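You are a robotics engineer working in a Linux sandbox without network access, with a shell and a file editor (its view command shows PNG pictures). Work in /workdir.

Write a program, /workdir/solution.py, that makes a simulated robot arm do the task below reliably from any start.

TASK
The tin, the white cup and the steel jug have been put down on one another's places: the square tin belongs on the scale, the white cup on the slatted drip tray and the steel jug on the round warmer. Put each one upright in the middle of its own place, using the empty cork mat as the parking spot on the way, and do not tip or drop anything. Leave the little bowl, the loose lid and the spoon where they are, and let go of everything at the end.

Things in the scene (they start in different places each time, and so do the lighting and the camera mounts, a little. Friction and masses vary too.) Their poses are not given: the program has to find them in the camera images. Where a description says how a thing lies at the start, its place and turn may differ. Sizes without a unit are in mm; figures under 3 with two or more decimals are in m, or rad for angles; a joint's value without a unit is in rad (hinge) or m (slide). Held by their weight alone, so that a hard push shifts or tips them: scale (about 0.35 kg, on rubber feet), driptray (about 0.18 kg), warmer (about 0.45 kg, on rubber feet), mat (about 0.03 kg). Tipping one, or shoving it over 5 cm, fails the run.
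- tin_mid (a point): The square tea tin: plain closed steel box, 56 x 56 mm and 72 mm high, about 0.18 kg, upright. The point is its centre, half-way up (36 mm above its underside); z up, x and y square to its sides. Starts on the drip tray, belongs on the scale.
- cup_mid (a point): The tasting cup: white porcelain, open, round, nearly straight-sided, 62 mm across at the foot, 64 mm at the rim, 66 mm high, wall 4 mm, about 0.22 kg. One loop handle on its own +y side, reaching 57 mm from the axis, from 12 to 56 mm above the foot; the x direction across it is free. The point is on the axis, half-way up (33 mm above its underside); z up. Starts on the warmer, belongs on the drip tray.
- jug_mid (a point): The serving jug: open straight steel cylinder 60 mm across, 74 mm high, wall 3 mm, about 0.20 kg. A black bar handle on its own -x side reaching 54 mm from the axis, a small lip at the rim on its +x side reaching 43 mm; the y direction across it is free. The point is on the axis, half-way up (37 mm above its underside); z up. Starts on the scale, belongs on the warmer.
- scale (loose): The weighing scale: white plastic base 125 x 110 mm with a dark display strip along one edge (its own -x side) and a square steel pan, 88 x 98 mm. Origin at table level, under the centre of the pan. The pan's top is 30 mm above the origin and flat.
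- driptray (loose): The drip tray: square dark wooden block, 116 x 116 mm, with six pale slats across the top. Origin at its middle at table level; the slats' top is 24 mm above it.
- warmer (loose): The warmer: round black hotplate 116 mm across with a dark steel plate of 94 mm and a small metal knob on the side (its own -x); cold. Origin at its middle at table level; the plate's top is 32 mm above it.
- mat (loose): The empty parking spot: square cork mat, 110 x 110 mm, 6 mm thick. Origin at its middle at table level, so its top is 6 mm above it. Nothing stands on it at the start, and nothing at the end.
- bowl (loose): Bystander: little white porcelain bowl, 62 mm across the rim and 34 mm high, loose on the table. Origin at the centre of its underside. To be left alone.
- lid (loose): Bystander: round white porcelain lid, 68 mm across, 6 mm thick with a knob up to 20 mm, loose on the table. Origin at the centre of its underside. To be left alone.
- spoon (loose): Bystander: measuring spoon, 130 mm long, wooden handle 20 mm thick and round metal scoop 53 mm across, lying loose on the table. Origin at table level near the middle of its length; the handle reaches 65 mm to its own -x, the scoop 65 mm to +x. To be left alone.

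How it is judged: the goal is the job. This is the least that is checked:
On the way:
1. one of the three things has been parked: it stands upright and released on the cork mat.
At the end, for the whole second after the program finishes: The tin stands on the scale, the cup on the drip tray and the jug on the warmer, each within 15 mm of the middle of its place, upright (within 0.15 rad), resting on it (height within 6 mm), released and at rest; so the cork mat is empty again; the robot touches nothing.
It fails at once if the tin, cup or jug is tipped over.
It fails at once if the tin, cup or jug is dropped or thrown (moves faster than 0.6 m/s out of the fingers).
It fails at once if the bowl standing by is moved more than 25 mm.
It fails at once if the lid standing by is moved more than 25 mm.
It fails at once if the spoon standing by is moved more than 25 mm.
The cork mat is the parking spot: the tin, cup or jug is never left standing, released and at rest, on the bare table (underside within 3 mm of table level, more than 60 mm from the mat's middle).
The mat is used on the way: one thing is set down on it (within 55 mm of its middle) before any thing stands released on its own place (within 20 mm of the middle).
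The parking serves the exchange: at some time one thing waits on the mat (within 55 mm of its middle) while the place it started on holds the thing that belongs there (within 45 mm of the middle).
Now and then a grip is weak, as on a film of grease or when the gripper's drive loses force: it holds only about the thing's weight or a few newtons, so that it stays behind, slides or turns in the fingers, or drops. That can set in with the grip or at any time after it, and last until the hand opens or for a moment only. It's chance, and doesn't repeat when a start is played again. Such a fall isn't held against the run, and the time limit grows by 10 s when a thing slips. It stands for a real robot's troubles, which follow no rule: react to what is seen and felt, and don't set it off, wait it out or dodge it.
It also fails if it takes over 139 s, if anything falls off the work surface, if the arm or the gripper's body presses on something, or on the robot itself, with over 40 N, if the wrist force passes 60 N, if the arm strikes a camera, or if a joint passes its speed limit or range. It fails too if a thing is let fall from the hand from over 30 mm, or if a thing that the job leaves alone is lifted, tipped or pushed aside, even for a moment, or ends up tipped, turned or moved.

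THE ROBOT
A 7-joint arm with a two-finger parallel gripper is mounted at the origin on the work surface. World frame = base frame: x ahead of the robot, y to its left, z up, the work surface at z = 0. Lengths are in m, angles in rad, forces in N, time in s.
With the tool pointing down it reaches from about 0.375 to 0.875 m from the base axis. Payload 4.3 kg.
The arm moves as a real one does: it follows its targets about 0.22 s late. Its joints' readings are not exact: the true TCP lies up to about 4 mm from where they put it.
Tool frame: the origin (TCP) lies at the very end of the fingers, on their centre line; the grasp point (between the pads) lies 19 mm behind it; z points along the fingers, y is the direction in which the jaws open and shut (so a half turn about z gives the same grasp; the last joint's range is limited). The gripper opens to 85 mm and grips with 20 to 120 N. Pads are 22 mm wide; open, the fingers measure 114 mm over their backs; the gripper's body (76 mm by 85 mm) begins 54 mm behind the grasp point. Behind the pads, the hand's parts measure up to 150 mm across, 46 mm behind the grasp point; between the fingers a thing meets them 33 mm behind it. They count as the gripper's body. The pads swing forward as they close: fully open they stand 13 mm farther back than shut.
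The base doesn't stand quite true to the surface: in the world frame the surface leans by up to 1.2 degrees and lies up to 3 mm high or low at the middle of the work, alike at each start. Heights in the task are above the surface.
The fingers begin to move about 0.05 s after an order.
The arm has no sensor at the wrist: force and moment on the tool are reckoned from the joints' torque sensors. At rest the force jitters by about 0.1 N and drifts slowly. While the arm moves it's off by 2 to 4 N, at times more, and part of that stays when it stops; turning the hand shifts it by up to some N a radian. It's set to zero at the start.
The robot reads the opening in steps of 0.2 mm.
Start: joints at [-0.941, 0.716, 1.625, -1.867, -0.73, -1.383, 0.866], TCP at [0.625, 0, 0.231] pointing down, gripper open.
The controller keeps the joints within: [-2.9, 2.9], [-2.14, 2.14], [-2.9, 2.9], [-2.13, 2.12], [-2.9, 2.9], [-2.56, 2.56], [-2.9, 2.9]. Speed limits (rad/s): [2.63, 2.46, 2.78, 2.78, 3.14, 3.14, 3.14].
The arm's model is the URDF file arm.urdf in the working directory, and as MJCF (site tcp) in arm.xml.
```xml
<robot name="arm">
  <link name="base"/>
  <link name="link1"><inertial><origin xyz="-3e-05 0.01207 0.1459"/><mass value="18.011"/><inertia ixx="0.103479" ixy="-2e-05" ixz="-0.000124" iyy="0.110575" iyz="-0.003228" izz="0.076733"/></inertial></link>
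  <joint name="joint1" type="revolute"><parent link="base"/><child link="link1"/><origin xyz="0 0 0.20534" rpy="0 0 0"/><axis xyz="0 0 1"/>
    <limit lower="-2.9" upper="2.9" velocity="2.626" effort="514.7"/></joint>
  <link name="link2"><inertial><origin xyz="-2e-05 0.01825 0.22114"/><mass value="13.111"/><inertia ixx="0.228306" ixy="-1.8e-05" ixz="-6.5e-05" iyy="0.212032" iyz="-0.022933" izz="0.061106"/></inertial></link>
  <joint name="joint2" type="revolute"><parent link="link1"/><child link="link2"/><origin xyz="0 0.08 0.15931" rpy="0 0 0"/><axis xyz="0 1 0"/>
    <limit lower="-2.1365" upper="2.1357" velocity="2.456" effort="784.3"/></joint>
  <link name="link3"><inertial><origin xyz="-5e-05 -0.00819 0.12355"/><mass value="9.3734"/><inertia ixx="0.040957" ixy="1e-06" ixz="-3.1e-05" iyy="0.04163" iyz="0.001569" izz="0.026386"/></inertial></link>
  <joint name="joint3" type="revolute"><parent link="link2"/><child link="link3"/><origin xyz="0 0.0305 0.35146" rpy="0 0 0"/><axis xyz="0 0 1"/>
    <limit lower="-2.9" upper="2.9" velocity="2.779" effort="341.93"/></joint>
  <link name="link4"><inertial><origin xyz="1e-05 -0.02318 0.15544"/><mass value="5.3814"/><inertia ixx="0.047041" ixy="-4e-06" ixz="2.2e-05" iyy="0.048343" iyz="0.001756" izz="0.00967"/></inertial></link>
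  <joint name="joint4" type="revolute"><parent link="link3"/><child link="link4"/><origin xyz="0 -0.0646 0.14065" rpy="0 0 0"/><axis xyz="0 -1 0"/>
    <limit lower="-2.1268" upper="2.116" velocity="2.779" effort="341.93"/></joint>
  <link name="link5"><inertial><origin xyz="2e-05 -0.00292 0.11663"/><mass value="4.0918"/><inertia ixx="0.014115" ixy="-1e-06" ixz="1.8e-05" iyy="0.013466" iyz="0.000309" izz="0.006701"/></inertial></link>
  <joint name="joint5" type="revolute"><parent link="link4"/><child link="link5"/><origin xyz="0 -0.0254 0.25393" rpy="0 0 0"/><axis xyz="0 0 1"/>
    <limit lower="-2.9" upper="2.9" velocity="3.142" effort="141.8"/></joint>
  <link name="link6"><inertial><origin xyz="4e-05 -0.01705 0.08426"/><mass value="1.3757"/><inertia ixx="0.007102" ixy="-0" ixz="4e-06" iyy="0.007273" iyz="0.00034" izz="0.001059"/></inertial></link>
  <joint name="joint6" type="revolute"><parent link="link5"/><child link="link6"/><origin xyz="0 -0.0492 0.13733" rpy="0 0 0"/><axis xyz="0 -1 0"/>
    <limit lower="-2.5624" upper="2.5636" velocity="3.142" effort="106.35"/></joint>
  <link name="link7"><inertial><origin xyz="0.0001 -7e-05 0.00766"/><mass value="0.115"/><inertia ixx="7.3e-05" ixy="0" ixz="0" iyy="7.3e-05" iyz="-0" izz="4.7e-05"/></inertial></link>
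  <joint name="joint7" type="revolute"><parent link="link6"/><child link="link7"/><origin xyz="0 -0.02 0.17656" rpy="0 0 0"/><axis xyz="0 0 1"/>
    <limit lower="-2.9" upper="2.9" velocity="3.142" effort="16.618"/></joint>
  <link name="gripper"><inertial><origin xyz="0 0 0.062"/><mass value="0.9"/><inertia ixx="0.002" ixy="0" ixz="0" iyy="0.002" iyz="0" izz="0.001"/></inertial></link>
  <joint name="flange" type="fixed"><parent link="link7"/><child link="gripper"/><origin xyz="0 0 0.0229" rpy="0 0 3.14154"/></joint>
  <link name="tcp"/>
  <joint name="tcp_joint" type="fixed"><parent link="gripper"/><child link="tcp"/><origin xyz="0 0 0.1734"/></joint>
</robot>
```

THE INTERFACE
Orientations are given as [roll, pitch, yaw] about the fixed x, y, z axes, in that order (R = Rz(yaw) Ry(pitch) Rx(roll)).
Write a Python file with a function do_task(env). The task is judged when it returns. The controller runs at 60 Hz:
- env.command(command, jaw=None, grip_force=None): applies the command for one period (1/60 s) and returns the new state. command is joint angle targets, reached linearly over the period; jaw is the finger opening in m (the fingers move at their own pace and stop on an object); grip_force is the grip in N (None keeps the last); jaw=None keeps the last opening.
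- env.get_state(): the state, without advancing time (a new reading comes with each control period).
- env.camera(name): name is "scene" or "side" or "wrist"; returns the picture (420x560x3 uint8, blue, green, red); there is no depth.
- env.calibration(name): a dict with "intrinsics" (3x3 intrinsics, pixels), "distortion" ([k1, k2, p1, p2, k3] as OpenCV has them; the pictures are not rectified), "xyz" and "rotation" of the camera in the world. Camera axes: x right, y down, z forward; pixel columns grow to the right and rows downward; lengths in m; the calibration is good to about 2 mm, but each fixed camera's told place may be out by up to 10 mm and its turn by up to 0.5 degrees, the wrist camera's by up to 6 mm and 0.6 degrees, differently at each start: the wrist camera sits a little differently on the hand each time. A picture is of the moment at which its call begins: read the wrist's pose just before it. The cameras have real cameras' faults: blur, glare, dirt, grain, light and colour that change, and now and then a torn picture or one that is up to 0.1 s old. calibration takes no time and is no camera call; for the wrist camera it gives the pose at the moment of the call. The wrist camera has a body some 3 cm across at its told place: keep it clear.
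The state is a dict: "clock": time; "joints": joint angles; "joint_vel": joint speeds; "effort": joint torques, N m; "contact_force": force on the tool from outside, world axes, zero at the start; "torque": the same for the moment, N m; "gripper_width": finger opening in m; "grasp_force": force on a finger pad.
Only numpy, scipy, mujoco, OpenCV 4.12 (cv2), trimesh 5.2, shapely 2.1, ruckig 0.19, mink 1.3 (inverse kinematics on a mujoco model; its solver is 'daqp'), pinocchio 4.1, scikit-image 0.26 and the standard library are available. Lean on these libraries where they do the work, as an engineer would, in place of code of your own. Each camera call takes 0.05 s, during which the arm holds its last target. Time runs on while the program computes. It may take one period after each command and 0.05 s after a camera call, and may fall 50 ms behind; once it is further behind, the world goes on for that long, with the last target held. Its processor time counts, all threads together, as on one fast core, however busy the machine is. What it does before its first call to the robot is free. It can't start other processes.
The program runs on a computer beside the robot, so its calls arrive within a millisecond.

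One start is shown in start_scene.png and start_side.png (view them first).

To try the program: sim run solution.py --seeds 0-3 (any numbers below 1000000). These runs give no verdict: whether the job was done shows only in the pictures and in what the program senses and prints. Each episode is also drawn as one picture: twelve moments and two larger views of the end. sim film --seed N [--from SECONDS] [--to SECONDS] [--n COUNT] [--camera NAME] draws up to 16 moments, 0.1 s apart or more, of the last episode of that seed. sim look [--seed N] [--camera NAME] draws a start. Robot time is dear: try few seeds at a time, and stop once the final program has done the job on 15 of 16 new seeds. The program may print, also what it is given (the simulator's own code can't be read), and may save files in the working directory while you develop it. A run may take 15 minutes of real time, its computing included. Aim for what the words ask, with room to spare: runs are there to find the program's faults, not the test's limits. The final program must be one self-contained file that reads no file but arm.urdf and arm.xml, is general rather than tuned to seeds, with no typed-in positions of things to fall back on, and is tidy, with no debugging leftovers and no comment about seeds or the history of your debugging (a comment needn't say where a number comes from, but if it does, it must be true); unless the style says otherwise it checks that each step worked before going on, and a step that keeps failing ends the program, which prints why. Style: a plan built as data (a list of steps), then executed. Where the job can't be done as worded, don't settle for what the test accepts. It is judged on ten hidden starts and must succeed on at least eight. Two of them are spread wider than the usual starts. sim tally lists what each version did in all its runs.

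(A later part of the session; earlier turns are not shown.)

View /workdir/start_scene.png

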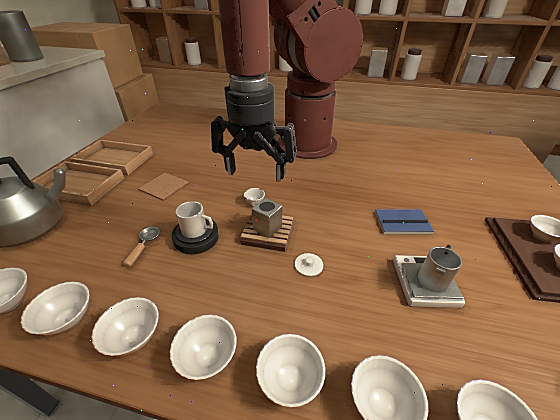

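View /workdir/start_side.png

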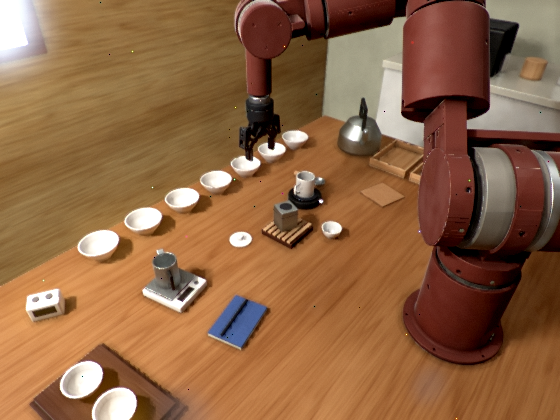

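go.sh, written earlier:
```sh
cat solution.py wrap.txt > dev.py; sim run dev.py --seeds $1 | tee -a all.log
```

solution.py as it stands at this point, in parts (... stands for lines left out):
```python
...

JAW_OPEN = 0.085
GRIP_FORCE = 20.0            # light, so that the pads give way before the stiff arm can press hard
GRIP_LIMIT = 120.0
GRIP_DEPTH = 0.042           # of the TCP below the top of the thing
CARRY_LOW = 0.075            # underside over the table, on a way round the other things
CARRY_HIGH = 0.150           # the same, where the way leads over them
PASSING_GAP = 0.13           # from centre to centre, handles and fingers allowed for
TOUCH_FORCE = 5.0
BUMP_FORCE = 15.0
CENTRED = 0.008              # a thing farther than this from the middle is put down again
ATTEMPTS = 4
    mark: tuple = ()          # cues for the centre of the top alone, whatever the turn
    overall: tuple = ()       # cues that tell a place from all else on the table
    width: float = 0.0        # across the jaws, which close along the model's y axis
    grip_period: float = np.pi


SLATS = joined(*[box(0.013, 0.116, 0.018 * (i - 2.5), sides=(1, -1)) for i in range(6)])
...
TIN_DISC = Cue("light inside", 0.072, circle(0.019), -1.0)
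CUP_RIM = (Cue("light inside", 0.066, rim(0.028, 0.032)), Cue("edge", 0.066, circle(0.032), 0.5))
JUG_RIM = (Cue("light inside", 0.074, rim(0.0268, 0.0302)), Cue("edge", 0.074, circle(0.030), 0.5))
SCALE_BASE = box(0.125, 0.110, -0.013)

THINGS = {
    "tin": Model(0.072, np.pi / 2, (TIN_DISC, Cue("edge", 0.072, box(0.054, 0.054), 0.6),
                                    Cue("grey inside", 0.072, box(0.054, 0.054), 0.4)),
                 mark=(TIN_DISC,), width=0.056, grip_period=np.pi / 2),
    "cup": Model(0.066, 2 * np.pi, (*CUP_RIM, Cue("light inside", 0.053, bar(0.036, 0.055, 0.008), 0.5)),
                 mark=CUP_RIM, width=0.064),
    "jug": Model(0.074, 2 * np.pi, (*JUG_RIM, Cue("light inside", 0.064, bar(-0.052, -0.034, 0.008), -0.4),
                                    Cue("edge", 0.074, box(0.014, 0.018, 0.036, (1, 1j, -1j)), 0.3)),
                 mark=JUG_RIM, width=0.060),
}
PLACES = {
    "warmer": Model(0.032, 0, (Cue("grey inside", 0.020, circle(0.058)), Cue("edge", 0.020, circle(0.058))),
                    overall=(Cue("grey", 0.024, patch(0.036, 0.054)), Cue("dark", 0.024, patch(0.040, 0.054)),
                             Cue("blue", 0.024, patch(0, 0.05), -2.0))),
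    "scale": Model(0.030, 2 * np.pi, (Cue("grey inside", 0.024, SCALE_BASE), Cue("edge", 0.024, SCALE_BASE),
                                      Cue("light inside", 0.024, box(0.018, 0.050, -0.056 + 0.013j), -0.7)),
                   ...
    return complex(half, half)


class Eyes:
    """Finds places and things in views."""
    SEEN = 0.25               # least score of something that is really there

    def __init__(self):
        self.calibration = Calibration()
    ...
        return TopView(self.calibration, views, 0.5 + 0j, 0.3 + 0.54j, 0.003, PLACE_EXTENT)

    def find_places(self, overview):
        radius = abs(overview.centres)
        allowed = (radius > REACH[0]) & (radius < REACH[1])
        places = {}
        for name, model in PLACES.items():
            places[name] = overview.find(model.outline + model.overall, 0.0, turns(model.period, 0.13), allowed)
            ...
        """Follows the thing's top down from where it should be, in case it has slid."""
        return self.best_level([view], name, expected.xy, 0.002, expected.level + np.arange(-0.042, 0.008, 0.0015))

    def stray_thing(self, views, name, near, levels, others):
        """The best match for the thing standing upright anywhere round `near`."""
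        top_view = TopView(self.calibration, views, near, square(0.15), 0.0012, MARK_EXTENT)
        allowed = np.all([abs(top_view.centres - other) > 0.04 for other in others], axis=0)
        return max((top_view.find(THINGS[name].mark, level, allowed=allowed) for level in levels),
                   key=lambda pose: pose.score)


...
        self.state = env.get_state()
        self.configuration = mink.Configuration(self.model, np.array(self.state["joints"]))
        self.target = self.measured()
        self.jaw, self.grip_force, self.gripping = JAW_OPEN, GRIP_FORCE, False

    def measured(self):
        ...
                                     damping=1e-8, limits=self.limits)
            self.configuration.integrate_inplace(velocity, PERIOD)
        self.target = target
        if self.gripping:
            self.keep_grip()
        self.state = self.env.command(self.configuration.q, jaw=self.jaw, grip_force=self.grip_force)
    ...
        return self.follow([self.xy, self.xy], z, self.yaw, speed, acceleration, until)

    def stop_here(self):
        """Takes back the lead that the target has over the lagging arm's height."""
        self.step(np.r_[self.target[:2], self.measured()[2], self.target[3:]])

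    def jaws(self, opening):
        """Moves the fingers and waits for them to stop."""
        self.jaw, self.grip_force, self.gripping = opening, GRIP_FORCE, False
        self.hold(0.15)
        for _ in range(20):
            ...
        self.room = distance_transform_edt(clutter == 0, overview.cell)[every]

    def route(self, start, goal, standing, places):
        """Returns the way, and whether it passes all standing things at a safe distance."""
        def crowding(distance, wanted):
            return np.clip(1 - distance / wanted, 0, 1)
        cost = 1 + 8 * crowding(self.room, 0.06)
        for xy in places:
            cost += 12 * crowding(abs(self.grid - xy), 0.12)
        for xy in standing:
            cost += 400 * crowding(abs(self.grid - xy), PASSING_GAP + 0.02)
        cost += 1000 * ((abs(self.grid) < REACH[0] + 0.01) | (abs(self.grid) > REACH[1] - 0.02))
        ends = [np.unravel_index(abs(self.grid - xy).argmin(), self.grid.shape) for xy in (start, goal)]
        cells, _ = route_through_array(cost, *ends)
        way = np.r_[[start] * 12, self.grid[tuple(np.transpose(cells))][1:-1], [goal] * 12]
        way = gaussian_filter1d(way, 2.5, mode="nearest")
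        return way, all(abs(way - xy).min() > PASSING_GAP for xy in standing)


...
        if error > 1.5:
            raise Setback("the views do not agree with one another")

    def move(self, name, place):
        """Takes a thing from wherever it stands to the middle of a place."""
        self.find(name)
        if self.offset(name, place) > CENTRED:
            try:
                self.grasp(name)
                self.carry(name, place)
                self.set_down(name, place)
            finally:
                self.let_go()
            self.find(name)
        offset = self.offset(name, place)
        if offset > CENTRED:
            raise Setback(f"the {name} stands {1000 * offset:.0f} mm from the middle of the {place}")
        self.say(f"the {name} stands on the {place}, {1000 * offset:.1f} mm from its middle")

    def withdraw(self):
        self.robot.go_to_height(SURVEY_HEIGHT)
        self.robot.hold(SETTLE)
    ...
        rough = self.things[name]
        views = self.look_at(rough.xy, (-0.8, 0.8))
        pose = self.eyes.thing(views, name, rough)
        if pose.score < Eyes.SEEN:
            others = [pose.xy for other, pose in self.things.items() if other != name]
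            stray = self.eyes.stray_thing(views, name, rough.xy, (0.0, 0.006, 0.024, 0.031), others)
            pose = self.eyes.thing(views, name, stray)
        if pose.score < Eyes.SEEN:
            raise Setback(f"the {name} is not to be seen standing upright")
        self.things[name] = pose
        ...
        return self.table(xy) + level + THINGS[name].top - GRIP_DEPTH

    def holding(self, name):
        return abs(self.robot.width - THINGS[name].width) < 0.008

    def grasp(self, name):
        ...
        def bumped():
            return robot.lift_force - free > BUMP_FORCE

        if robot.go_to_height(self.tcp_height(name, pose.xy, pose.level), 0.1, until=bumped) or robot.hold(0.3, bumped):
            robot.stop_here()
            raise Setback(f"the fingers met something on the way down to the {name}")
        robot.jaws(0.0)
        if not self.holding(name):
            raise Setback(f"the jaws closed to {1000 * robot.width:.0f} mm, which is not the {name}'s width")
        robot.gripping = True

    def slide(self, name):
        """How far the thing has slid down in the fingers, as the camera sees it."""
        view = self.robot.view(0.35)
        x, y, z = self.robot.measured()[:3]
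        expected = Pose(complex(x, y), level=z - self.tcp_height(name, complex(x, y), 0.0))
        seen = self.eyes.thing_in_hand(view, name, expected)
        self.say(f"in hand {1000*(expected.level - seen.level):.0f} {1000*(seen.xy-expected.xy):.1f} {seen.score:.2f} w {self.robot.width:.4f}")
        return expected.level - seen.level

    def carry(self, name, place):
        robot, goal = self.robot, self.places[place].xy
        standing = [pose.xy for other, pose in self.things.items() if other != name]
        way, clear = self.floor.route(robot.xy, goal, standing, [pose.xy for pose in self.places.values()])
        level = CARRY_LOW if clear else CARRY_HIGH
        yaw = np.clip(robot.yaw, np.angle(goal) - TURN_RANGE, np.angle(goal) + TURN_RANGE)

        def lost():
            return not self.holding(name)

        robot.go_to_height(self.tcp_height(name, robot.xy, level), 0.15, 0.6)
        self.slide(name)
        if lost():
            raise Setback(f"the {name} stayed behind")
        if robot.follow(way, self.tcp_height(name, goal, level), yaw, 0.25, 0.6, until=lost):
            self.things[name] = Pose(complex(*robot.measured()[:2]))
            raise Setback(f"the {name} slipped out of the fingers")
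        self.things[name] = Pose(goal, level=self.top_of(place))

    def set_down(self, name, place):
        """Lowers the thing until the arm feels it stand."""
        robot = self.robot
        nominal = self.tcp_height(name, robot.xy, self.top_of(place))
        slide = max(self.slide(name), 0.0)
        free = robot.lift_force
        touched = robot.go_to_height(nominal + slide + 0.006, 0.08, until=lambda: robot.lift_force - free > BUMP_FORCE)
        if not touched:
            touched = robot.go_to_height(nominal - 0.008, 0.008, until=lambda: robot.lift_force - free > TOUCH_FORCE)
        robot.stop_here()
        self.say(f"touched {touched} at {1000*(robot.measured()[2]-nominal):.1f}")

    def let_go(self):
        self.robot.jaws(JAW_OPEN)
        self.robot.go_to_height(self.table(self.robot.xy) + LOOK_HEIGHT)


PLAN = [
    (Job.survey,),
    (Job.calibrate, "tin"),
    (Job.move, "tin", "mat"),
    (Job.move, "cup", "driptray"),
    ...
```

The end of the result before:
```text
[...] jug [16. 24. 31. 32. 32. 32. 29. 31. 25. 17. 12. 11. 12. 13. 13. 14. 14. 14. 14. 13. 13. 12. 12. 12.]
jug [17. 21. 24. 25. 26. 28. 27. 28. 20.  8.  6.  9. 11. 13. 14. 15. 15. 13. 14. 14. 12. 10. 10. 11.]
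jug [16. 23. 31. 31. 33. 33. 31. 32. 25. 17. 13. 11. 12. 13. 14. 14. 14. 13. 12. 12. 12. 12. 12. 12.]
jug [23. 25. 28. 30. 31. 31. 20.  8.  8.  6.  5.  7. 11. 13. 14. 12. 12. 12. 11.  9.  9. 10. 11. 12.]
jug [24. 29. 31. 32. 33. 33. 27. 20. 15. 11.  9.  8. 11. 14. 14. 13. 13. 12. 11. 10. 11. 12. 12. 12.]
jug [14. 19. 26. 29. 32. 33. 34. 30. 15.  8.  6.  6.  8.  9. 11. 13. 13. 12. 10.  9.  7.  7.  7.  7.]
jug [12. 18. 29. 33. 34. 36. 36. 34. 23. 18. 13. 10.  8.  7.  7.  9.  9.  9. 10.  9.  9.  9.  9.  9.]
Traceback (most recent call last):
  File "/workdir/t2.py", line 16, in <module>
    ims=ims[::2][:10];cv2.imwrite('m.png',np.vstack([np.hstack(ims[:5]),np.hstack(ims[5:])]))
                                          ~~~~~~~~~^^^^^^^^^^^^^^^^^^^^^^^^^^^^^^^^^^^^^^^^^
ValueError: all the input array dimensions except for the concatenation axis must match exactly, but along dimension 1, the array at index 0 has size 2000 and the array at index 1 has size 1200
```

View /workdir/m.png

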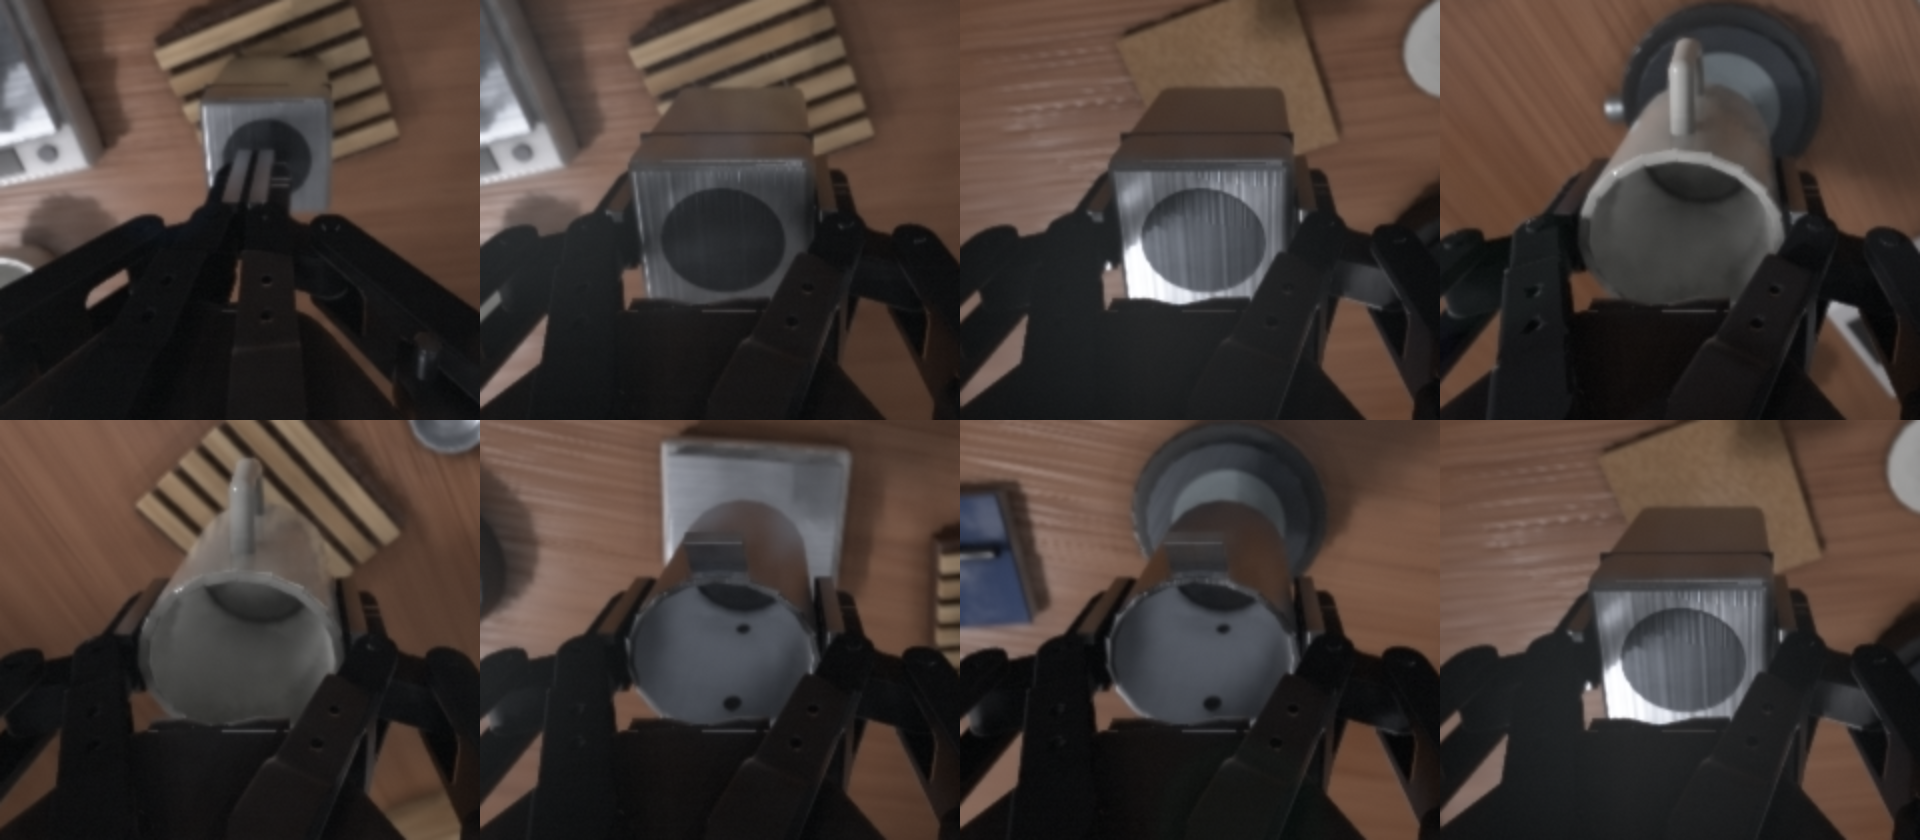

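```bash
cd /workdir; python - <<'E'
exec(open('ed.py').read())
rep("GRIP_LIMIT = 120.0\n","")
rep("self.jaw, self.grip_force, self.gripping = JAW_OPEN, GRIP_FORCE, False","self.jaw = JAW_OPEN")
span("        if self.gripping:","    def hold(",'''        self.state = self.env.command(self.configuration.q, jaw=self.jaw, grip_force=GRIP_FORCE)

''')
rep("self.jaw, self.grip_force, self.gripping = opening, GRIP_FORCE, False","self.jaw = opening")
rep("        robot.gripping = True\n","")
span("CUP_RIM =","SCALE_BASE",'''CUP_RIM = (Cue("light inside", 0.066, rim(0.0278, 0.0315), 0.6), Cue("edge", 0.066, rim(0.0278, 0.0315), 0.9))
JUG_RIM = (Cue("light inside", 0.074, rim(0.0267, 0.0297), 0.6), Cue("edge", 0.074, rim(0.0267, 0.0297), 0.9))
''')
rep("    grip_period: float = np.pi\n","    radius: float = 0.0       # of all of it, handle included\n    grip_period: float = np.pi\n")
rep("width=0.056, grip","width=0.056, radius=0.040, grip")
rep("width=0.064)","width=0.062, radius=0.057)")
rep("width=0.060)","width=0.060, radius=0.054)")
span("CARRY_LOW =","TOUCH_FORCE",'''LOWEST_GRIP = 0.032          # of the TCP, so that open fingers clear whatever lies on the table
CARRY_LOW = 0.080            # underside over the table, on a way round the other things
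CARRY_HIGH = 0.145           # the same, where the way leads over them
PASSING_GAP = 0.015          # between a carried thing and a standing one
REGRIP_SLIDE = 0.015         # a thing that slides farther than this in the lift is gripped anew
''')
rep("TOUCH_FORCE = 5.0","TOUCH_FORCE = 4.0")
rep("BUMP_FORCE = 15.0","BUMP_FORCE = 10.0")
rep('''        """Returns the way, and whether it passes all standing things at a safe distance."""''','''        """Returns the way, and whether it keeps away from each (xy, distance) of `standing`."""''')
rep('''        for xy in standing:
            cost += 400 * crowding(abs(self.grid - xy), PASSING_GAP + 0.02)''','''        for xy, distance in standing:
            cost += 1000 * crowding(abs(self.grid - xy), distance + 0.015)''')
rep("all(abs(way - xy).min() > PASSING_GAP for xy in standing)","all(abs(way - xy).min() > distance for xy, distance in standing)")
rep('''    SEEN = 0.25               # least score of something that is really there
''','''    SEEN = 0.3                # least score of something that is really there
    CERTAIN = 0.45            # a score that nothing else reaches
''')
span("    def move(self","    def withdraw",'''    def move(self, name, place):
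        """Takes a thing from wherever it stands to the middle of a place."""
        self.find(name)
        if self.offset(name, place) > CENTRED:
            try:
                self.grasp(name)
                self.carry(name, place)
                self.set_down(name, self.top_of(place))
            finally:
                self.let_go()
            self.find(name)
        offset = self.offset(name, place)
        if offset > CENTRED:
            raise Setback(f"the {name} stands {1000 * offset:.0f} mm from the middle of the {place}")
        self.say(f"the {name} stands on the {place}, {1000 * offset:.1f} mm from its middle")

''')
span("        if pose.score < Eyes.SEEN:\n            others","        if pose.score < Eyes.SEEN:\n            raise",'''        if pose.score < Eyes.CERTAIN:
            others = [pose.xy for other, pose in self.things.items() if other != name]
            stray = self.eyes.stray_thing(views, name, rough.xy, others)
            views = self.look_at(stray.xy, (-0.8, 0.8))
            pose = self.eyes.thing(views, name, stray)
''')
rep("name, near, levels, others):","name, near, others):")
rep('''        return max((top_view.find(THINGS[name].mark, level, allowed=allowed) for level in levels),''','''        return max((top_view.find(THINGS[name].mark, level, allowed=allowed) for level in np.arange(0, 0.035, 0.006)),''')
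rep('''        allowed = np.all([abs(top_view.centres - other) > 0.04 for other in others], axis=0)
''','''        allowed = np.all([abs(top_view.centres - other) > 0.04 for other in others], axis=0)
        allowed &= within_reach(top_view.centres)
''')
rep('''        radius = abs(overview.centres)
        allowed = (radius > REACH[0]) & (radius < REACH[1])
''','''        allowed = within_reach(overview.centres)
''')
rep("1000 * ((abs(self.grid) < REACH[0] + 0.01) | (abs(self.grid) > REACH[1] - 0.02))","2000 * ~within_reach(self.grid)")
rep('''class Eyes:''','''def within_reach(xy):
    return (abs(xy) > REACH[0]) & (abs(xy) < REACH[1])


class Eyes:''')
rep("return abs(self.robot.width - THINGS[name].width) < 0.008","return self.robot.width > THINGS[name].width - 0.006")
rep('''        if robot.go_to_height(self.tcp_height(name, pose.xy, pose.level), 0.1, until=bumped) or robot.hold(0.3, bumped):''','''        z = max(self.tcp_height(name, pose.xy, pose.level), self.table(pose.xy) + LOWEST_GRIP)
        if robot.go_to_height(z, 0.08, until=bumped) or robot.hold(0.3, bumped):''')
rep('''        if not self.holding(name):
            raise Setback(f"the jaws''','''        if abs(robot.width - THINGS[name].width) > 0.006:
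            raise Setback(f"the jaws''')
span("    def slide(self","    def let_go",'''    def slide(self, name):
        """How far the thing has slid down in the fingers, as the camera sees it."""
        view = self.robot.view(0.35)
        if not self.holding(name):
            raise Setback(f"the {name} slipped out of the fingers")
        x, y, z = self.robot.measured()[:3]
        expected = Pose(complex(x, y), level=z - self.tcp_height(name, complex(x, y), 0.0))
        seen = self.eyes.thing_in_hand(view, name, expected)
        self.say(f"in hand {1000*(expected.level - seen.level):.0f} {1000*(seen.xy-expected.xy):.1f} {seen.score:.2f} w {self.robot.width:.4f}")
        return max(expected.level - seen.level, 0.0)

    def carry(self, name, place):
        """Lifts the thing, checks the grip, and takes it to above the place."""
        robot, start, goal = self.robot, self.things[name], self.places[place].xy
        standing = [(pose.xy, THINGS[name].radius + THINGS[other].radius + PASSING_GAP)
                    for other, pose in self.things.items() if other != name]
        way, clear = self.floor.route(robot.xy, goal, standing, [pose.xy for pose in self.places.values()])
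        yaw = np.clip(robot.yaw, np.angle(goal) - TURN_RANGE, np.angle(goal) + TURN_RANGE)

        robot.go_to_height(self.tcp_height(name, start.xy, CARRY_LOW), 0.12, 0.5)
        slide = self.slide(name)
        if slide > REGRIP_SLIDE and self.place_under(start.xy):
            self.set_down(name, start.level)
            raise Setback(f"the {name} slid {1000 * slide:.0f} mm in the fingers")
        level = CARRY_LOW if clear else CARRY_HIGH + slide
        if not clear:
            self.say("HIGH")
            robot.go_to_height(self.tcp_height(name, start.xy, level), 0.15, 0.6)
        if robot.follow(way, self.tcp_height(name, goal, level), yaw, 0.25, 0.6, lambda: not self.holding(name)):
            self.things[name] = Pose(complex(*robot.measured()[:2]))
            raise Setback(f"the {name} slipped out of the fingers on the way")
        self.things[name] = Pose(goal, level=self.top_of(place))

    def set_down(self, name, level):
        """Lowers the thing in ever slower stages, until the arm feels it stand."""
        robot = self.robot
        nominal = self.tcp_height(name, robot.xy, level)
        for gap, speed in ((0.020, 0.1), (0.004, 0.03)):
            z = nominal + self.slide(name) + gap
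            free = robot.lift_force
            if z < robot.target[2] and robot.go_to_height(z, speed, until=lambda: robot.lift_force - free > BUMP_FORCE):
                break
        else:
            robot.go_to_height(nominal - 0.006, 0.004, until=lambda: robot.lift_force - free > TOUCH_FORCE)
        self.say(f"touched at {1000*(robot.measured()[2]-nominal):.1f} F {robot.lift_force - free:.1f}")
        robot.stop_here()

''')
rep('''        self.step(np.r_[self.target[:2], self.measured()[2], self.target[3:]])''','''        self.target[2] = self.measured()[2] + 0.0005''')
rep("over the lagging arm's height.","over the lagging arm's height, and a little more.")
save()
E
OMP_NUM_THREADS=1 python off.py | grep -v next | cut -c1-150; sh go.sh 30-37
```

```text
survey 3.562564788
cal 0.17 [ 2.6 -3.5 -3.  -3.   3.2  6. ] [-0.6 -9.   9.3] 0.21270290399999947
  tin 0.5873+0.1968j 0.72 0.84 dz 0.0 | driptray 6.3-3.3j 0.26 0.57 t=0.19 [0.0+0.2j 0.00 0.85] [-0.2-0.3j 0.00 0.84] [0.1-0.4j 0.00 0.84]
  cup 0.5134-0.3127j 1.24 0.77 dz 0.0 | warmer 1.6-6.8j -0.20 0.64 t=0.33 [0.2+0.2j 0.00 0.81] [0.0+0.0j 0.00 0.80] [-0.1-0.0j 0.00 0.74]
  jug 0.6707-0.2214j 6.28 0.58 dz 0.0 | scale 1.7-1.7j 6.02 0.73 t=0.51 [-0.2+0.1j 0.00 0.63] [0.2-0.0j 0.00 0.56] [0.1+0.2j 0.00 0.70]
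  mat 5.2-2.9j 0.72 false [0.08, 0.13, 0.11]
survey 2.8466941939999995
cal 0.19 [-3.5 -0.5  0.8 -1.  -3.4  1.9] [ 0.4 -9.8  3. ] 0.17713008499999994
  tin 0.6890+0.0060j 1.52 0.84 dz 0.0 | driptray -5.3+2.8j 2.73 0.55 t=0.16 [-0.4-0.2j 0.00 0.86] [-0.4-0.2j 0.00 0.87] [-0.0-0.4j 0.00 0.87]
  cup 0.4330+0.1358j 2.40 0.78 dz 2.5 | warmer -8.6-1.5j -0.20 0.69 t=0.29 [0.1+0.1j 0.00 0.83] [0.1+0.2j 0.00 0.76] [0.1+0.3j 0.00 0.75]
  jug 0.4418-0.2763j 5.64 0.65 dz 0.0 | scale 5.7-2.4j 6.11 0.66 t=0.73 [0.1+0.2j 0.00 0.84] [0.2-0.2j 0.00 0.67] [-0.2-0.2j 0.00 0.72]
  mat -3.7+4.4j 0.62 false [0.07, 0.12, 0.1]
survey 2.693122121000002
cal 0.17 [-1.  -0.   2.1 -3.3  5.3  2.4] [0.8 1.4 0.1] 0.17173646899999895
  tin 0.4765-0.1891j 0.20 0.84 dz 0.0 | driptray 4.3+4.4j 2.82 0.58 t=0.15 [-0.6+0.0j 0.00 0.87] [-0.4-0.2j 0.00 0.89] [-0.1-0.1j 0.00 0.88]
  cup 0.5801+0.3695j 2.08 0.75 dz 2.5 | warmer -8.4-6.4j -0.20 0.71 t=0.28 [-0.2-0.2j 0.00 0.75] [0.1-0.1j 0.00 0.66] [0.2+0.2j 0.00 0.76]
  jug 0.6107+0.1958j 5.68 0.57 dz 0.0 | scale -5.4-4.2j 6.02 0.69 t=0.51 [0.3+0.3j 0.00 0.69] [0.2+0.2j 0.00 0.59] [0.6+0.3j 0.00 0.60]
  mat -2.8-2.0j 0.78 false [0.08, 0.12, 0.1]
survey 2.8144762369999974
cal 0.12 [-2.  -4.2 -3.  -0.3 -6.   1.4] [ -0.6 -12.    5.2] 0.17786296099999888
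  tin 0.5853-0.3108j 0.92 0.83 dz 0.0 | driptray -6.5+1.2j 2.86 0.60 t=0.15 [-0.5-0.3j 0.00 0.86] [-0.7-0.4j 0.00 0.86] [-0.5-0.5j 0.00 0.86]
  cup 0.6557-0.1573j 1.68 0.76 dz 0.0 | warmer -1.4+1.0j -0.20 0.65 t=0.28 [0.1-0.1j 0.00 0.82] [0.2-0.1j 0.00 0.76] [0.1+0.2j 0.00 0.68]
  jug 0.5286+0.0652j 5.48 0.62 dz 1.5 | scale 1.0-5.4j 5.93 0.68 t=0.48 [-0.1-0.0j 0.00 0.81] [-0.0-0.2j 0.00 0.59] [-0.4-0.2j 0.00 0.59]
  mat 2.9+5.5j 0.66 false [0.09, 0.13, 0.1]
survey 3.625551411
cal 0.12 [ 4.  -0.4  1.5  2.4  3.9  2.2] [  0.7 -11.9   7.1] 0.15717061899999862
  tin 0.5845-0.2651j 0.36 0.83 dz 0.0 | driptray -2.5-6.2j 3.03 0.59 t=0.14 [-0.3-0.4j 0.00 0.86] [-0.2-0.1j 0.00 0.86] [-0.3-0.0j 0.00 0.88]
  cup 0.4256+0.1399j 2.20 0.76 dz 1.5 | warmer 0.1-6.0j -0.20 0.63 t=0.26 [-0.1-0.4j 0.00 0.79] [-0.0+0.0j 0.00 0.73] [-0.3+0.3j 0.00 0.74]
  jug 0.6339-0.1183j 0.00 0.63 dz 0.0 | scale 0.1-1.1j 5.94 0.70 t=0.46 [-0.1-0.1j 0.00 0.76] [0.0+0.1j 0.00 0.62] [0.0+0.3j 0.00 0.61]
  mat 3.6-4.2j 0.59 false [0.06, 0.11, 0.09]
survey 2.484500797999999
cal 0.19 [-2.5 -3.3  0.9 -2.7  3.1  2.9] [0.7 4.5 0.6] 0.15693082199999964
  tin 0.6075+0.1838j 0.64 0.84 dz 0.0 | driptray -8.9+2.5j 0.16 0.56 t=0.20 [-0.5+0.1j 0.00 0.87] [-0.4-0.3j 0.00 0.86] [0.0-0.3j 0.00 0.86]
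  cup 0.3942-0.3725j 0.64 0.75 dz -1.5 | warmer -0.6+1.8j -0.20 0.64 t=0.40 [0.0+0.1j 0.00 0.80] [-0.5-0.3j 0.00 0.78] [0.0-0.3j 0.00 0.67]
  jug 0.6724-0.0235j 6.00 0.63 dz -4.0 | scale 6.2-4.1j 0.30 0.66 t=0.63 [0.0+0.5j 0.00 0.87] [-0.4+0.1j 0.00 0.72] [0.4+0.0j 0.00 0.59]
  mat 1.1-0.4j 0.67 false [0.08, 0.12, 0.11]
seed 30: ran (102.46 s, 3.96 s of it while the program computed)
  peaks (forces smoothed over 0.04 s; joint_speed as a share of its limit): {'wrist_N': 23.04, 'joint_speed': 0.66}
  printed:
    REC 21678.578
      10.4 s  warmer at 0.578-0.066j, score 0.51
      10.4 s  scale at 0.608+0.209j, score 0.50
      10.4 s  driptray at 0.539-0.202j, score 0.35
      10.4 s  mat at 0.454+0.092j, score 0.13
      17.9 s  calibrated to 0.15 px
      21.2 s  tin 0.5405-0.2027j 1.40 0.86 driptray dz 0.0 0.5377-0.2080j 0.54
      25.5 s  in hand 1 -1.5+0.1j 0.72 w 0.0559
      28.7 s  in hand 1 -1.5+0.0j 0.73 w 0.0559
      29.9 s  in hand 1 -1.4-0.0j 0.72 w 0.0559
      31.3 s  touched at 3.6 F 10.5
      35.6 s  tin 0.4537+0.0927j 1.40 0.85 mat dz 4.0 0.4554+0.0903j 0.58
      35.6 s  the tin stands on the mat, 3.0 mm from its middle
      39.0 s  cup 0.5722-0.0629j 1.24 0.74 warmer dz 0.0 0.5774-0.0677j 0.62
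      45.4 s  move cup driptray, attempt 1: the cup slipped out of the fingers
      48.5 s  cup 0.5749-0.0645j 1.24 0.76 warmer dz 0.0 0.5778-0.0680j 0.65
      53.4 s  in hand 3 -0.2-0.7j 0.35 w 0.0620
      55.0 s  in hand 3 -0.2-0.6j 0.34 w 0.0620
      56.0 s  in hand 3 -0.1-0.6j 0.33 w 0.0620
      58.7 s  touched at -0.2 F 7.3
      63.1 s  cup 0.5379-0.2080j 1.20 0.73 driptray dz 0.0 0.5378-0.2079j 0.56
      63.1 s  the cup stands on the driptray, 0.1 mm from its middle
      67.1 s  jug 0.6170+0.2114j 6.16 0.63 scale dz 0.0 0.6109+0.2054j 0.73
      71.9 s  in hand 3 -2.0+0.3j 0.37 w 0.0607
      74.9 s  in hand 3 -2.0+0.3j 0.39 w 0.0607
      75.8 s  in hand 3 -2.0+0.4j 0.39 w 0.0607
      78.6 s  touched at -0.4 F 4.3
      83.0 s  jug 0.5776-0.0679j 6.16 0.70 warmer dz 0.0 0.5782-0.0684j 0.65
      83.0 s  the jug stands on the warmer, 0.8 mm from its middle
      86.5 s  tin 0.4537+0.0927j 1.40 0.84 mat dz 4.0 0.4553+0.0903j 0.59
      90.8 s  in hand 1 -1.3-0.1j 0.73 w 0.0559
      92.8 s  in hand 1 -1.4-0.3j 0.73 w 0.0559
      93.7 s  in hand 1 -1.3-0.2j 0.73 w 0.0559
      95.4 s  touched at 2.5 F 4.7
      99.5 s  tin 0.6097+0.2060j 1.40 0.70 scale dz 0.0 0.6106+0.2050j 0.71
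      99.5 s  the tin stands on the scale, 1.3 mm from its middle
     101.0 s  done
seed 31: ran (104.53 s, 4.22 s of it while the program computed)
  peaks (forces smoothed over 0.04 s; joint_speed as a share of its limit): {'wrist_N': 19.92, 'joint_speed': 0.64}
  printed:
    REC 21678.887
      10.4 s  warmer at 0.462-0.371j, score 0.44
      10.4 s  scale at 0.546+0.174j, score 0.46
      10.4 s  driptray at 0.580-0.183j, score 0.30
      10.4 s  mat at 0.609+0.316j, score 0.21
      17.8 s  calibrated to 0.16 px
      21.1 s  tin 0.5749-0.1720j 1.36 0.84 driptray dz 0.0 0.5794-0.1788j 0.53
      25.4 s  in hand -0 -0.1-0.2j 0.87 w 0.0559
      28.8 s  in hand -0 -0.1-0.1j 0.87 w 0.0559
      30.0 s  in hand -0 -0.1-0.1j 0.86 w 0.0559
      31.7 s  touched at 1.3 F 6.7
      35.7 s  tin 0.6088+0.3166j 1.36 0.83 mat dz 0.0 0.6023+0.3209j 0.56
      35.7 s  the tin stands on the mat, 7.9 mm from its middle
      40.4 s  cup 0.4646-0.3607j 2.56 0.76 warmer dz 0.0 0.4617-0.3615j 0.52
      46.2 s  move cup driptray, attempt 1: the cup slipped out of the fingers
      49.4 s  cup 0.4650-0.3595j 2.56 0.76 warmer dz 0.0 0.4615-0.3617j 0.50
      53.7 s  in hand 6 -0.5+2.0j 0.31 w 0.0620
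      55.8 s  in hand 1 1.3+2.0j 0.33 w 0.0620
      56.8 s  in hand 1 1.3+2.0j 0.33 w 0.0620
      59.5 s  touched at -1.3 F 5.8
      63.7 s  cup 0.5798-0.1786j 2.56 0.75 driptray dz 0.0 0.5793-0.1787j 0.54
      63.7 s  the cup stands on the driptray, 0.5 mm from its middle
      67.6 s  jug 0.5428+0.1739j 0.20 0.61 scale dz 0.0 0.5404+0.1806j 0.60
      72.1 s  in hand 4 -2.0+1.3j 0.38 w 0.0607
      75.7 s  in hand 6 -2.0+1.0j 0.42 w 0.0605
      76.6 s  in hand 6 -2.0+1.1j 0.42 w 0.0605
      79.2 s  touched at 3.3 F 4.4
      83.0 s  jug 0.4619-0.3620j 0.28 0.70 warmer dz 0.0 0.4618-0.3619j 0.50
      83.0 s  the jug stands on the warmer, 0.1 mm from its middle
      87.9 s  tin 0.6088+0.3167j 1.36 0.84 mat dz 0.0 0.6023+0.3210j 0.58
      92.8 s  in hand -0 -0.1-0.0j 0.85 w 0.0559
      94.8 s  in hand -0 -0.2+0.0j 0.85 w 0.0559
      95.8 s  in hand -0 -0.1+0.0j 0.85 w 0.0559
      97.5 s  touched at 1.1 F 5.3
     101.6 s  tin 0.5399+0.1815j 1.32 0.72 scale dz 0.0 0.5404+0.1804j 0.64
     101.6 s  the tin stands on the scale, 1.2 mm from its middle
     103.0 s  done
seed 32: ran (93.72 s, 4.32 s of it while the program computed)
  peaks (forces smoothed over 0.04 s; joint_speed as a share of its limit): {'wrist_N': 20.84, 'joint_speed': 0.64}
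  printed:
    REC 21678.561
      10.4 s  warmer at 0.563+0.252j, score 0.46
      10.4 s  scale at 0.526-0.018j, score 0.52
      10.4 s  driptray at 0.679-0.143j, score 0.29
      10.4 s  mat at 0.497-0.407j, score 0.23
      18.3 s  calibrated to 0.08 px
      21.6 s  tin 0.6785-0.1445j 0.60 0.84 driptray dz 0.0 0.6842-0.1386j 0.57
      26.4 s  in hand -0 0.1-0.3j 0.66 w 0.0559
      28.9 s  in hand -0 0.1-0.3j 0.71 w 0.0559
      30.0 s  in hand 1 -0.3+0.6j 0.70 w 0.0559
      31.7 s  touched at 2.5 F 7.5
      36.0 s  tin 0.4977-0.4067j 0.60 0.85 mat dz 1.5 0.4964-0.4079j 0.63
      36.0 s  the tin stands on the mat, 1.8 mm from its middle
      40.6 s  cup 0.5541+0.2493j 2.16 0.77 warmer dz 0.0 0.5611+0.2508j 0.60
      44.9 s  in hand 1 0.2+0.4j 0.35 w 0.0620
      47.7 s  in hand 1 0.1+0.7j 0.32 w 0.0620
      48.7 s  in hand 1 0.3+0.7j 0.33 w 0.0620
      51.5 s  touched at -1.8 F 5.2
      55.2 s  cup 0.6850-0.1386j 2.16 0.78 driptray dz -1.5 0.6840-0.1385j 0.53
      55.2 s  the cup stands on the driptray, 0.9 mm from its middle
      58.7 s  jug 0.5205-0.0248j 5.92 0.64 scale dz 0.0 0.5269-0.0184j 0.66
      63.1 s  in hand -0 1.1+0.4j 0.25 w 0.0605
      65.2 s  in hand 1 -0.4+0.8j 0.27 w 0.0605
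      66.1 s  in hand 3 -1.0+2.0j 0.28 w 0.0605
      68.8 s  touched at 0.1 F 6.3
      72.4 s  jug 0.5611+0.2513j 5.92 0.74 warmer dz 0.0 0.5605+0.2503j 0.63
      72.4 s  the jug stands on the warmer, 1.2 mm from its middle
      77.2 s  tin 0.4977-0.4067j 0.60 0.85 mat dz 1.5 0.4963-0.4078j 0.65
      81.6 s  in hand 1 -0.3+0.9j 0.69 w 0.0559
      84.2 s  in hand -0 0.0+0.0j 0.68 w 0.0559
      85.2 s  in hand -0 0.2+0.2j 0.66 w 0.0559
      86.8 s  touched at 1.7 F 8.8
      90.8 s  tin 0.5273-0.0176j 0.64 0.68 scale dz 1.5 0.5265-0.0185j 0.70
      90.8 s  the tin stands on the scale, 1.1 mm from its middle
      92.2 s  done
seed 33: ran (94.3 s, 4.2 s of it while the program computed)
  peaks (forces smoothed over 0.04 s; joint_speed as a share of its limit): {'wrist_N': 20.7, 'joint_speed': 0.64}
  printed:
    REC 21678.857
      10.4 s  warmer at 0.545-0.307j, score 0.52
      10.4 s  scale at 0.550+0.012j, score 0.52
      10.4 s  driptray at 0.512-0.158j, score 0.33
      10.4 s  mat at 0.560+0.225j, score 0.15
      18.1 s  calibrated to 0.15 px
      21.4 s  tin 0.5068-0.1554j 1.08 0.84 driptray dz 0.0 0.5049-0.1540j 0.57
      25.8 s  in hand 1 -0.8+1.1j 0.69 w 0.0559
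      29.4 s  in hand 1 0.4+0.1j 0.84 w 0.0557
      30.6 s  in hand 1 0.4+0.1j 0.84 w 0.0557
      32.1 s  touched at 3.3 F 4.4
      36.1 s  tin 0.5605+0.2256j 1.08 0.84 mat dz 0.0 0.5541+0.2218j 0.69
      36.1 s  the tin stands on the mat, 7.5 mm from its middle
      40.2 s  cup 0.5443-0.3102j 1.12 0.80 warmer dz 0.0 0.5373-0.3029j 0.70
      44.6 s  in hand -0 -1.2-0.0j 0.36 w 0.0620
      46.3 s  in hand 9 2.0+2.0j 0.35 w 0.0620
      47.2 s  in hand 9 2.0+2.0j 0.35 w 0.0620
      51.2 s  touched at 0.8 F 4.3
      55.6 s  cup 0.5052-0.1537j 1.12 0.79 driptray dz 0.0 0.5050-0.1542j 0.56
      55.6 s  the cup stands on the driptray, 0.5 mm from its middle
      59.1 s  jug 0.5396+0.0081j 0.16 0.71 scale dz 0.0 0.5447+0.0116j 0.66
      63.8 s  in hand 1 -0.9+1.1j 0.36 w 0.0607
      66.4 s  in hand 7 -2.0+0.5j 0.39 w 0.0603
      67.3 s  in hand 7 -2.0+0.5j 0.40 w 0.0603
      70.4 s  touched at 2.5 F 5.6
      74.3 s  jug 0.5374-0.3036j 0.24 0.75 warmer dz 0.0 0.5372-0.3034j 0.65
      74.3 s  the jug stands on the warmer, 0.3 mm from its middle
      78.8 s  tin 0.5608+0.2257j 1.08 0.84 mat dz 1.5 0.5544+0.2219j 0.70
      83.0 s  in hand -0 0.0-0.2j 0.64 w 0.0559
      84.8 s  in hand -0 -0.1+0.0j 0.66 w 0.0559
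      85.8 s  in hand -0 -0.0+0.1j 0.66 w 0.0559
      87.4 s  touched at 1.5 F 8.1
      91.5 s  tin 0.5453+0.0115j 1.08 0.72 scale dz 1.5 0.5445+0.0116j 0.75
      91.5 s  the tin stands on the scale, 0.8 mm from its middle
      92.9 s  done
seed 34: ran (106.67 s, 4.48 s of it while the program computed)
  peaks (forces smoothed over 0.04 s; joint_speed as a share of its limit): {'wrist_N': 22.98, 'joint_speed': 0.64}
  printed:
    REC 21784.510
      10.4 s  warmer at 0.379-0.326j, score 0.51
      10.4 s  scale at 0.546+0.031j, score 0.52
      10.4 s  driptray at 0.648+0.211j, score 0.34
      10.4 s  mat at 0.428+0.164j, score 0.20
      19.1 s  calibrated to 0.07 px
      22.4 s  tin 0.6497+0.2150j 0.12 0.84 driptray dz 0.0 0.6525+0.2094j 0.53
      26.9 s  in hand 1 -2.0-0.0j 0.65 w 0.0559
      29.3 s  in hand 1 -2.0+0.2j 0.65 w 0.0559
      30.5 s  in hand 1 -2.0+0.2j 0.65 w 0.0559
      32.0 s  touched at 3.2 F 6.5
      36.4 s  tin 0.4284+0.1649j 0.12 0.84 mat dz 4.0 0.4316+0.1646j 0.56
      36.4 s  the tin stands on the mat, 3.2 mm from its middle
      40.5 s  cup 0.3834-0.3244j 1.96 0.78 warmer dz 0.0 0.3795-0.3252j 0.62
      44.6 s  in hand 3 0.1+2.0j 0.38 w 0.0620
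      48.9 s  in hand 3 -0.0+2.0j 0.32 w 0.0620
      49.9 s  in hand 3 0.0+2.0j 0.31 w 0.0620
      53.9 s  touched at -5.4 F 3.4
      58.2 s  cup 0.6533+0.2086j 1.96 0.75 driptray dz 0.0 0.6526+0.2096j 0.56
      58.2 s  the cup stands on the driptray, 1.2 mm from its middle
      61.8 s  jug 0.5428+0.0337j 5.92 0.57 scale dz 0.0 0.5510+0.0294j 0.65
      67.4 s  move jug warmer, attempt 1: the jug slipped out of the fingers
      70.4 s  jug 0.5395+0.0318j 5.60 0.65 scale dz 1.5 0.5516+0.0299j 0.60
      75.4 s  in hand 3 -0.9+2.0j 0.42 w 0.0605
      78.0 s  in hand 3 -0.8+2.0j 0.37 w 0.0605
      78.9 s  in hand 4 -1.0+2.0j 0.38 w 0.0605
      81.3 s  touched at 2.6 F 6.6
      85.6 s  jug 0.3797-0.3244j 5.60 0.73 warmer dz 0.0 0.3804-0.3256j 0.61
      85.6 s  the jug stands on the warmer, 1.5 mm from its middle
      89.9 s  tin 0.4284+0.1650j 0.12 0.84 mat dz 4.0 0.4317+0.1646j 0.57
      94.5 s  in hand 1 -1.2-0.2j 0.66 w 0.0559
      96.3 s  in hand 1 -1.2-0.1j 0.66 w 0.0559
      97.3 s  in hand 1 -1.0-0.1j 0.65 w 0.0559
      99.4 s  touched at 1.0 F 7.9
     103.8 s  tin 0.5503+0.0297j 0.12 0.75 scale dz 1.5 0.5516+0.0291j 0.72
     103.8 s  the tin stands on the scale, 1.4 mm from its middle
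     105.2 s  done
seed 35: ran (96.07 s, 4.04 s of it while the program computed)
  peaks (forces smoothed over 0.04 s; joint_speed as a share of its limit): {'wrist_N': 24.09, 'joint_speed': 0.64}
  printed:
    REC 21787.662
      10.4 s  warmer at 0.444-0.380j, score 0.48
      10.4 s  scale at 0.632+0.212j, score 0.51
      10.4 s  driptray at 0.503-0.159j, score 0.29
      10.4 s  mat at 0.446+0.066j, score 0.18
      17.7 s  calibrated to 0.19 px
      20.9 s  tin 0.5082-0.1632j 1.52 0.82 driptray dz 0.0 0.5042-0.1571j 0.57
      25.2 s  in hand 1 -2.0-0.2j 0.67 w 0.0561
      27.2 s  in hand 1 -2.0-0.1j 0.68 w 0.0561
      28.3 s  in hand 1 -2.0-0.1j 0.68 w 0.0561
      29.8 s  touched at 3.1 F 9.6
      34.3 s  tin 0.4452+0.0666j 1.52 0.82 mat dz 2.5 0.4486+0.0663j 0.57
      34.3 s  the tin stands on the mat, 3.3 mm from its middle
      38.3 s  cup 0.4435-0.3842j 1.00 0.74 warmer dz 0.0 0.4445-0.3805j 0.63
      42.6 s  in hand 6 2.0+2.0j 0.45 w 0.0620
      44.6 s  in hand 6 2.0+2.0j 0.43 w 0.0620
      45.6 s  in hand 6 2.0+2.0j 0.44 w 0.0620
      48.9 s  touched at 0.7 F 5.6
      53.4 s  cup 0.5045-0.1570j 1.00 0.75 driptray dz 0.0 0.5039-0.1571j 0.54
      53.4 s  the cup stands on the driptray, 0.5 mm from its middle
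      57.4 s  jug 0.6421+0.2201j 6.16 0.57 scale dz 0.0 0.6376+0.2106j 0.71
      61.7 s  in hand 4 -2.0+1.1j 0.39 w 0.0607
      66.5 s  in hand 4 -2.0+1.0j 0.41 w 0.0607
      67.4 s  in hand 4 -2.0+1.0j 0.41 w 0.0607
      70.8 s  touched at -0.9 F 5.3
      74.8 s  jug 0.4446-0.3806j 6.16 0.76 warmer dz 0.0 0.4446-0.3807j 0.60
      74.8 s  the jug stands on the warmer, 0.1 mm from its middle
      79.2 s  tin 0.4452+0.0666j 1.52 0.82 mat dz 2.5 0.4486+0.0664j 0.56
      83.8 s  in hand 1 -2.0-0.1j 0.68 w 0.0559
      85.9 s  in hand 1 -2.0-0.1j 0.69 w 0.0559
      86.9 s  in hand 1 -2.0-0.1j 0.69 w 0.0559
      88.9 s  touched at 0.9 F 7.1
      93.2 s  tin 0.6372+0.2112j 1.52 0.71 scale dz 0.0 0.6375+0.2105j 0.71
      93.2 s  the tin stands on the scale, 0.8 mm from its middle
      94.6 s  done
seed 36: ran (97.09 s, 3.86 s of it while the program computed)
  peaks (forces smoothed over 0.04 s; joint_speed as a share of its limit): {'wrist_N': 19.94, 'joint_speed': 0.64}
  printed:
    REC 21806.619
      10.4 s  warmer at 0.574+0.130j, score 0.49
      10.4 s  scale at 0.377-0.412j, score 0.49
      10.4 s  driptray at 0.611+0.331j, score 0.35
      10.4 s  mat at 0.704-0.144j, score 0.16
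      19.1 s  calibrated to 0.17 px
      22.3 s  tin 0.6055+0.3325j 0.48 0.84 driptray dz 0.0 0.6095+0.3305j 0.60
      26.7 s  in hand 1 -1.2-1.0j 0.88 w 0.0559
      30.3 s  in hand 1 -1.2-0.8j 0.88 w 0.0559
      31.5 s  in hand 1 -1.1-1.0j 0.88 w 0.0559
      34.0 s  touched at -0.5 F 7.1
      38.1 s  tin 0.7046-0.1444j 0.48 0.85 mat dz 0.0 0.7021-0.1432j 0.56
      38.1 s  the tin stands on the mat, 2.8 mm from its middle
      41.7 s  cup 0.5628+0.1291j 1.24 0.77 warmer dz 0.0 0.5691+0.1298j 0.62
      45.7 s  in hand 6 -2.0-2.0j 0.36 w 0.0620
      47.8 s  in hand -0 0.2-0.7j 0.38 w 0.0620
      48.8 s  in hand 3 -0.6-2.0j 0.38 w 0.0620
      51.6 s  touched at -0.8 F 5.8
      55.5 s  cup 0.6099+0.3300j 1.24 0.75 driptray dz -1.5 0.6090+0.3305j 0.60
      55.5 s  the cup stands on the driptray, 1.0 mm from its middle
      60.6 s  jug 0.3737-0.4137j 5.72 0.58 scale dz 4.0 0.3745-0.4133j 0.69
      64.9 s  in hand 6 -1.0+2.0j 0.39 w 0.0605
      68.3 s  in hand 4 -0.2+1.1j 0.40 w 0.0605
      69.2 s  in hand 4 -0.1+1.1j 0.40 w 0.0605
      71.7 s  touched at 2.3 F 6.3
      75.3 s  jug 0.5687+0.1305j 5.72 0.68 warmer dz 0.0 0.5690+0.1296j 0.64
      75.3 s  the jug stands on the warmer, 0.9 mm from its middle
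      79.2 s  tin 0.7046-0.1444j 0.48 0.85 mat dz 0.0 0.7021-0.1433j 0.59
      84.0 s  in hand 1 -0.6-0.8j 0.89 w 0.0559
      86.8 s  in hand 1 -0.6-0.7j 0.88 w 0.0559
      87.7 s  in hand 1 -0.6-0.8j 0.88 w 0.0559
      89.9 s  touched at 0.4 F 4.3
      94.2 s  tin 0.3742-0.4130j 0.48 0.68 scale dz 4.0 0.3745-0.4133j 0.73
      94.2 s  the tin stands on the scale, 0.4 mm from its middle
      95.7 s  done
seed 37: ran (96.78 s, 4.38 s of it while the program computed)
  peaks (forces smoothed over 0.04 s; joint_speed as a share of its limit): {'wrist_N': 19.64, 'joint_speed': 0.64}
  printed:
    REC 21810.969
      10.4 s  warmer at 0.597+0.377j, score 0.50
      10.4 s  scale at 0.522-0.071j, score 0.51
      10.4 s  driptray at 0.559-0.237j, score 0.27
      10.4 s  mat at 0.556+0.158j, score 0.18
      18.4 s  calibrated to 0.13 px
      21.6 s  tin 0.5566-0.2365j 1.40 0.84 driptray dz 0.0 0.5632-0.2357j 0.61
      25.9 s  in hand 3 -2.0+1.0j 0.85 w 0.0559
      29.4 s  in hand 3 -2.0+0.9j 0.83 w 0.0559
      30.5 s  in hand 3 -2.0+0.9j 0.82 w 0.0559
      32.5 s  touched at 3.1 F 8.2
      36.8 s  tin 0.5563+0.1578j 1.40 0.83 mat dz 4.0 0.5562+0.1569j 0.69
      36.8 s  the tin stands on the mat, 0.9 mm from its middle
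      40.2 s  cup 0.5942+0.3829j 1.16 0.74 warmer dz 4.0 0.5957+0.3760j 0.62
      44.9 s  in hand 4 -2.0-2.0j 0.37 w 0.0620
      49.0 s  in hand 3 -2.0-0.7j 0.33 w 0.0620
      50.0 s  in hand 3 -2.0-0.9j 0.33 w 0.0620
      52.8 s  touched at 0.2 F 5.2
      57.1 s  cup 0.5624-0.2364j 1.12 0.70 driptray dz 0.0 0.5631-0.2355j 0.60
      57.1 s  the cup stands on the driptray, 1.1 mm from its middle
      60.6 s  jug 0.5222-0.0780j 6.00 0.56 scale dz 1.0 0.5229-0.0703j 0.67
      65.2 s  in hand 3 -1.5+2.0j 0.44 w 0.0607
      68.9 s  in hand 3 -2.0+2.0j 0.49 w 0.0607
      69.8 s  in hand 3 -2.0+2.0j 0.49 w 0.0607
      72.7 s  touched at -0.7 F 4.2
      76.4 s  jug 0.5954+0.3760j 5.96 0.73 warmer dz 4.0 0.5961+0.3752j 0.63
      76.4 s  the jug stands on the warmer, 1.1 mm from its middle
      80.0 s  tin 0.5559+0.1578j 1.40 0.84 mat dz 2.5 0.5559+0.1569j 0.70
      84.3 s  in hand 3 -2.0+1.0j 0.81 w 0.0559
      86.2 s  in hand 3 -2.0+1.0j 0.83 w 0.0559
      87.1 s  in hand 3 -2.0+1.0j 0.83 w 0.0559
      89.4 s  touched at 1.3 F 5.9
      93.8 s  tin 0.5219-0.0696j 1.40 0.66 scale dz 1.0 0.5231-0.0704j 0.71
      93.8 s  the tin stands on the scale, 1.5 mm from its middle
      95.3 s  done
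seed 30 drawn, picture: /workdir/pics/film_30_30.png
seed 31 drawn, picture: /workdir/pics/film_30_31.png
seed 32 drawn, picture: /workdir/pics/film_30_32.png
seed 33 drawn, picture: /workdir/pics/film_30_33.png
seed 34 drawn, picture: /workdir/pics/film_30_34.png
seed 35 drawn, picture: /workdir/pics/film_30_35.png
seed 36 drawn, picture: /workdir/pics/film_30_36.png
seed 37 drawn, picture: /workdir/pics/film_30_37.png
8 run
```

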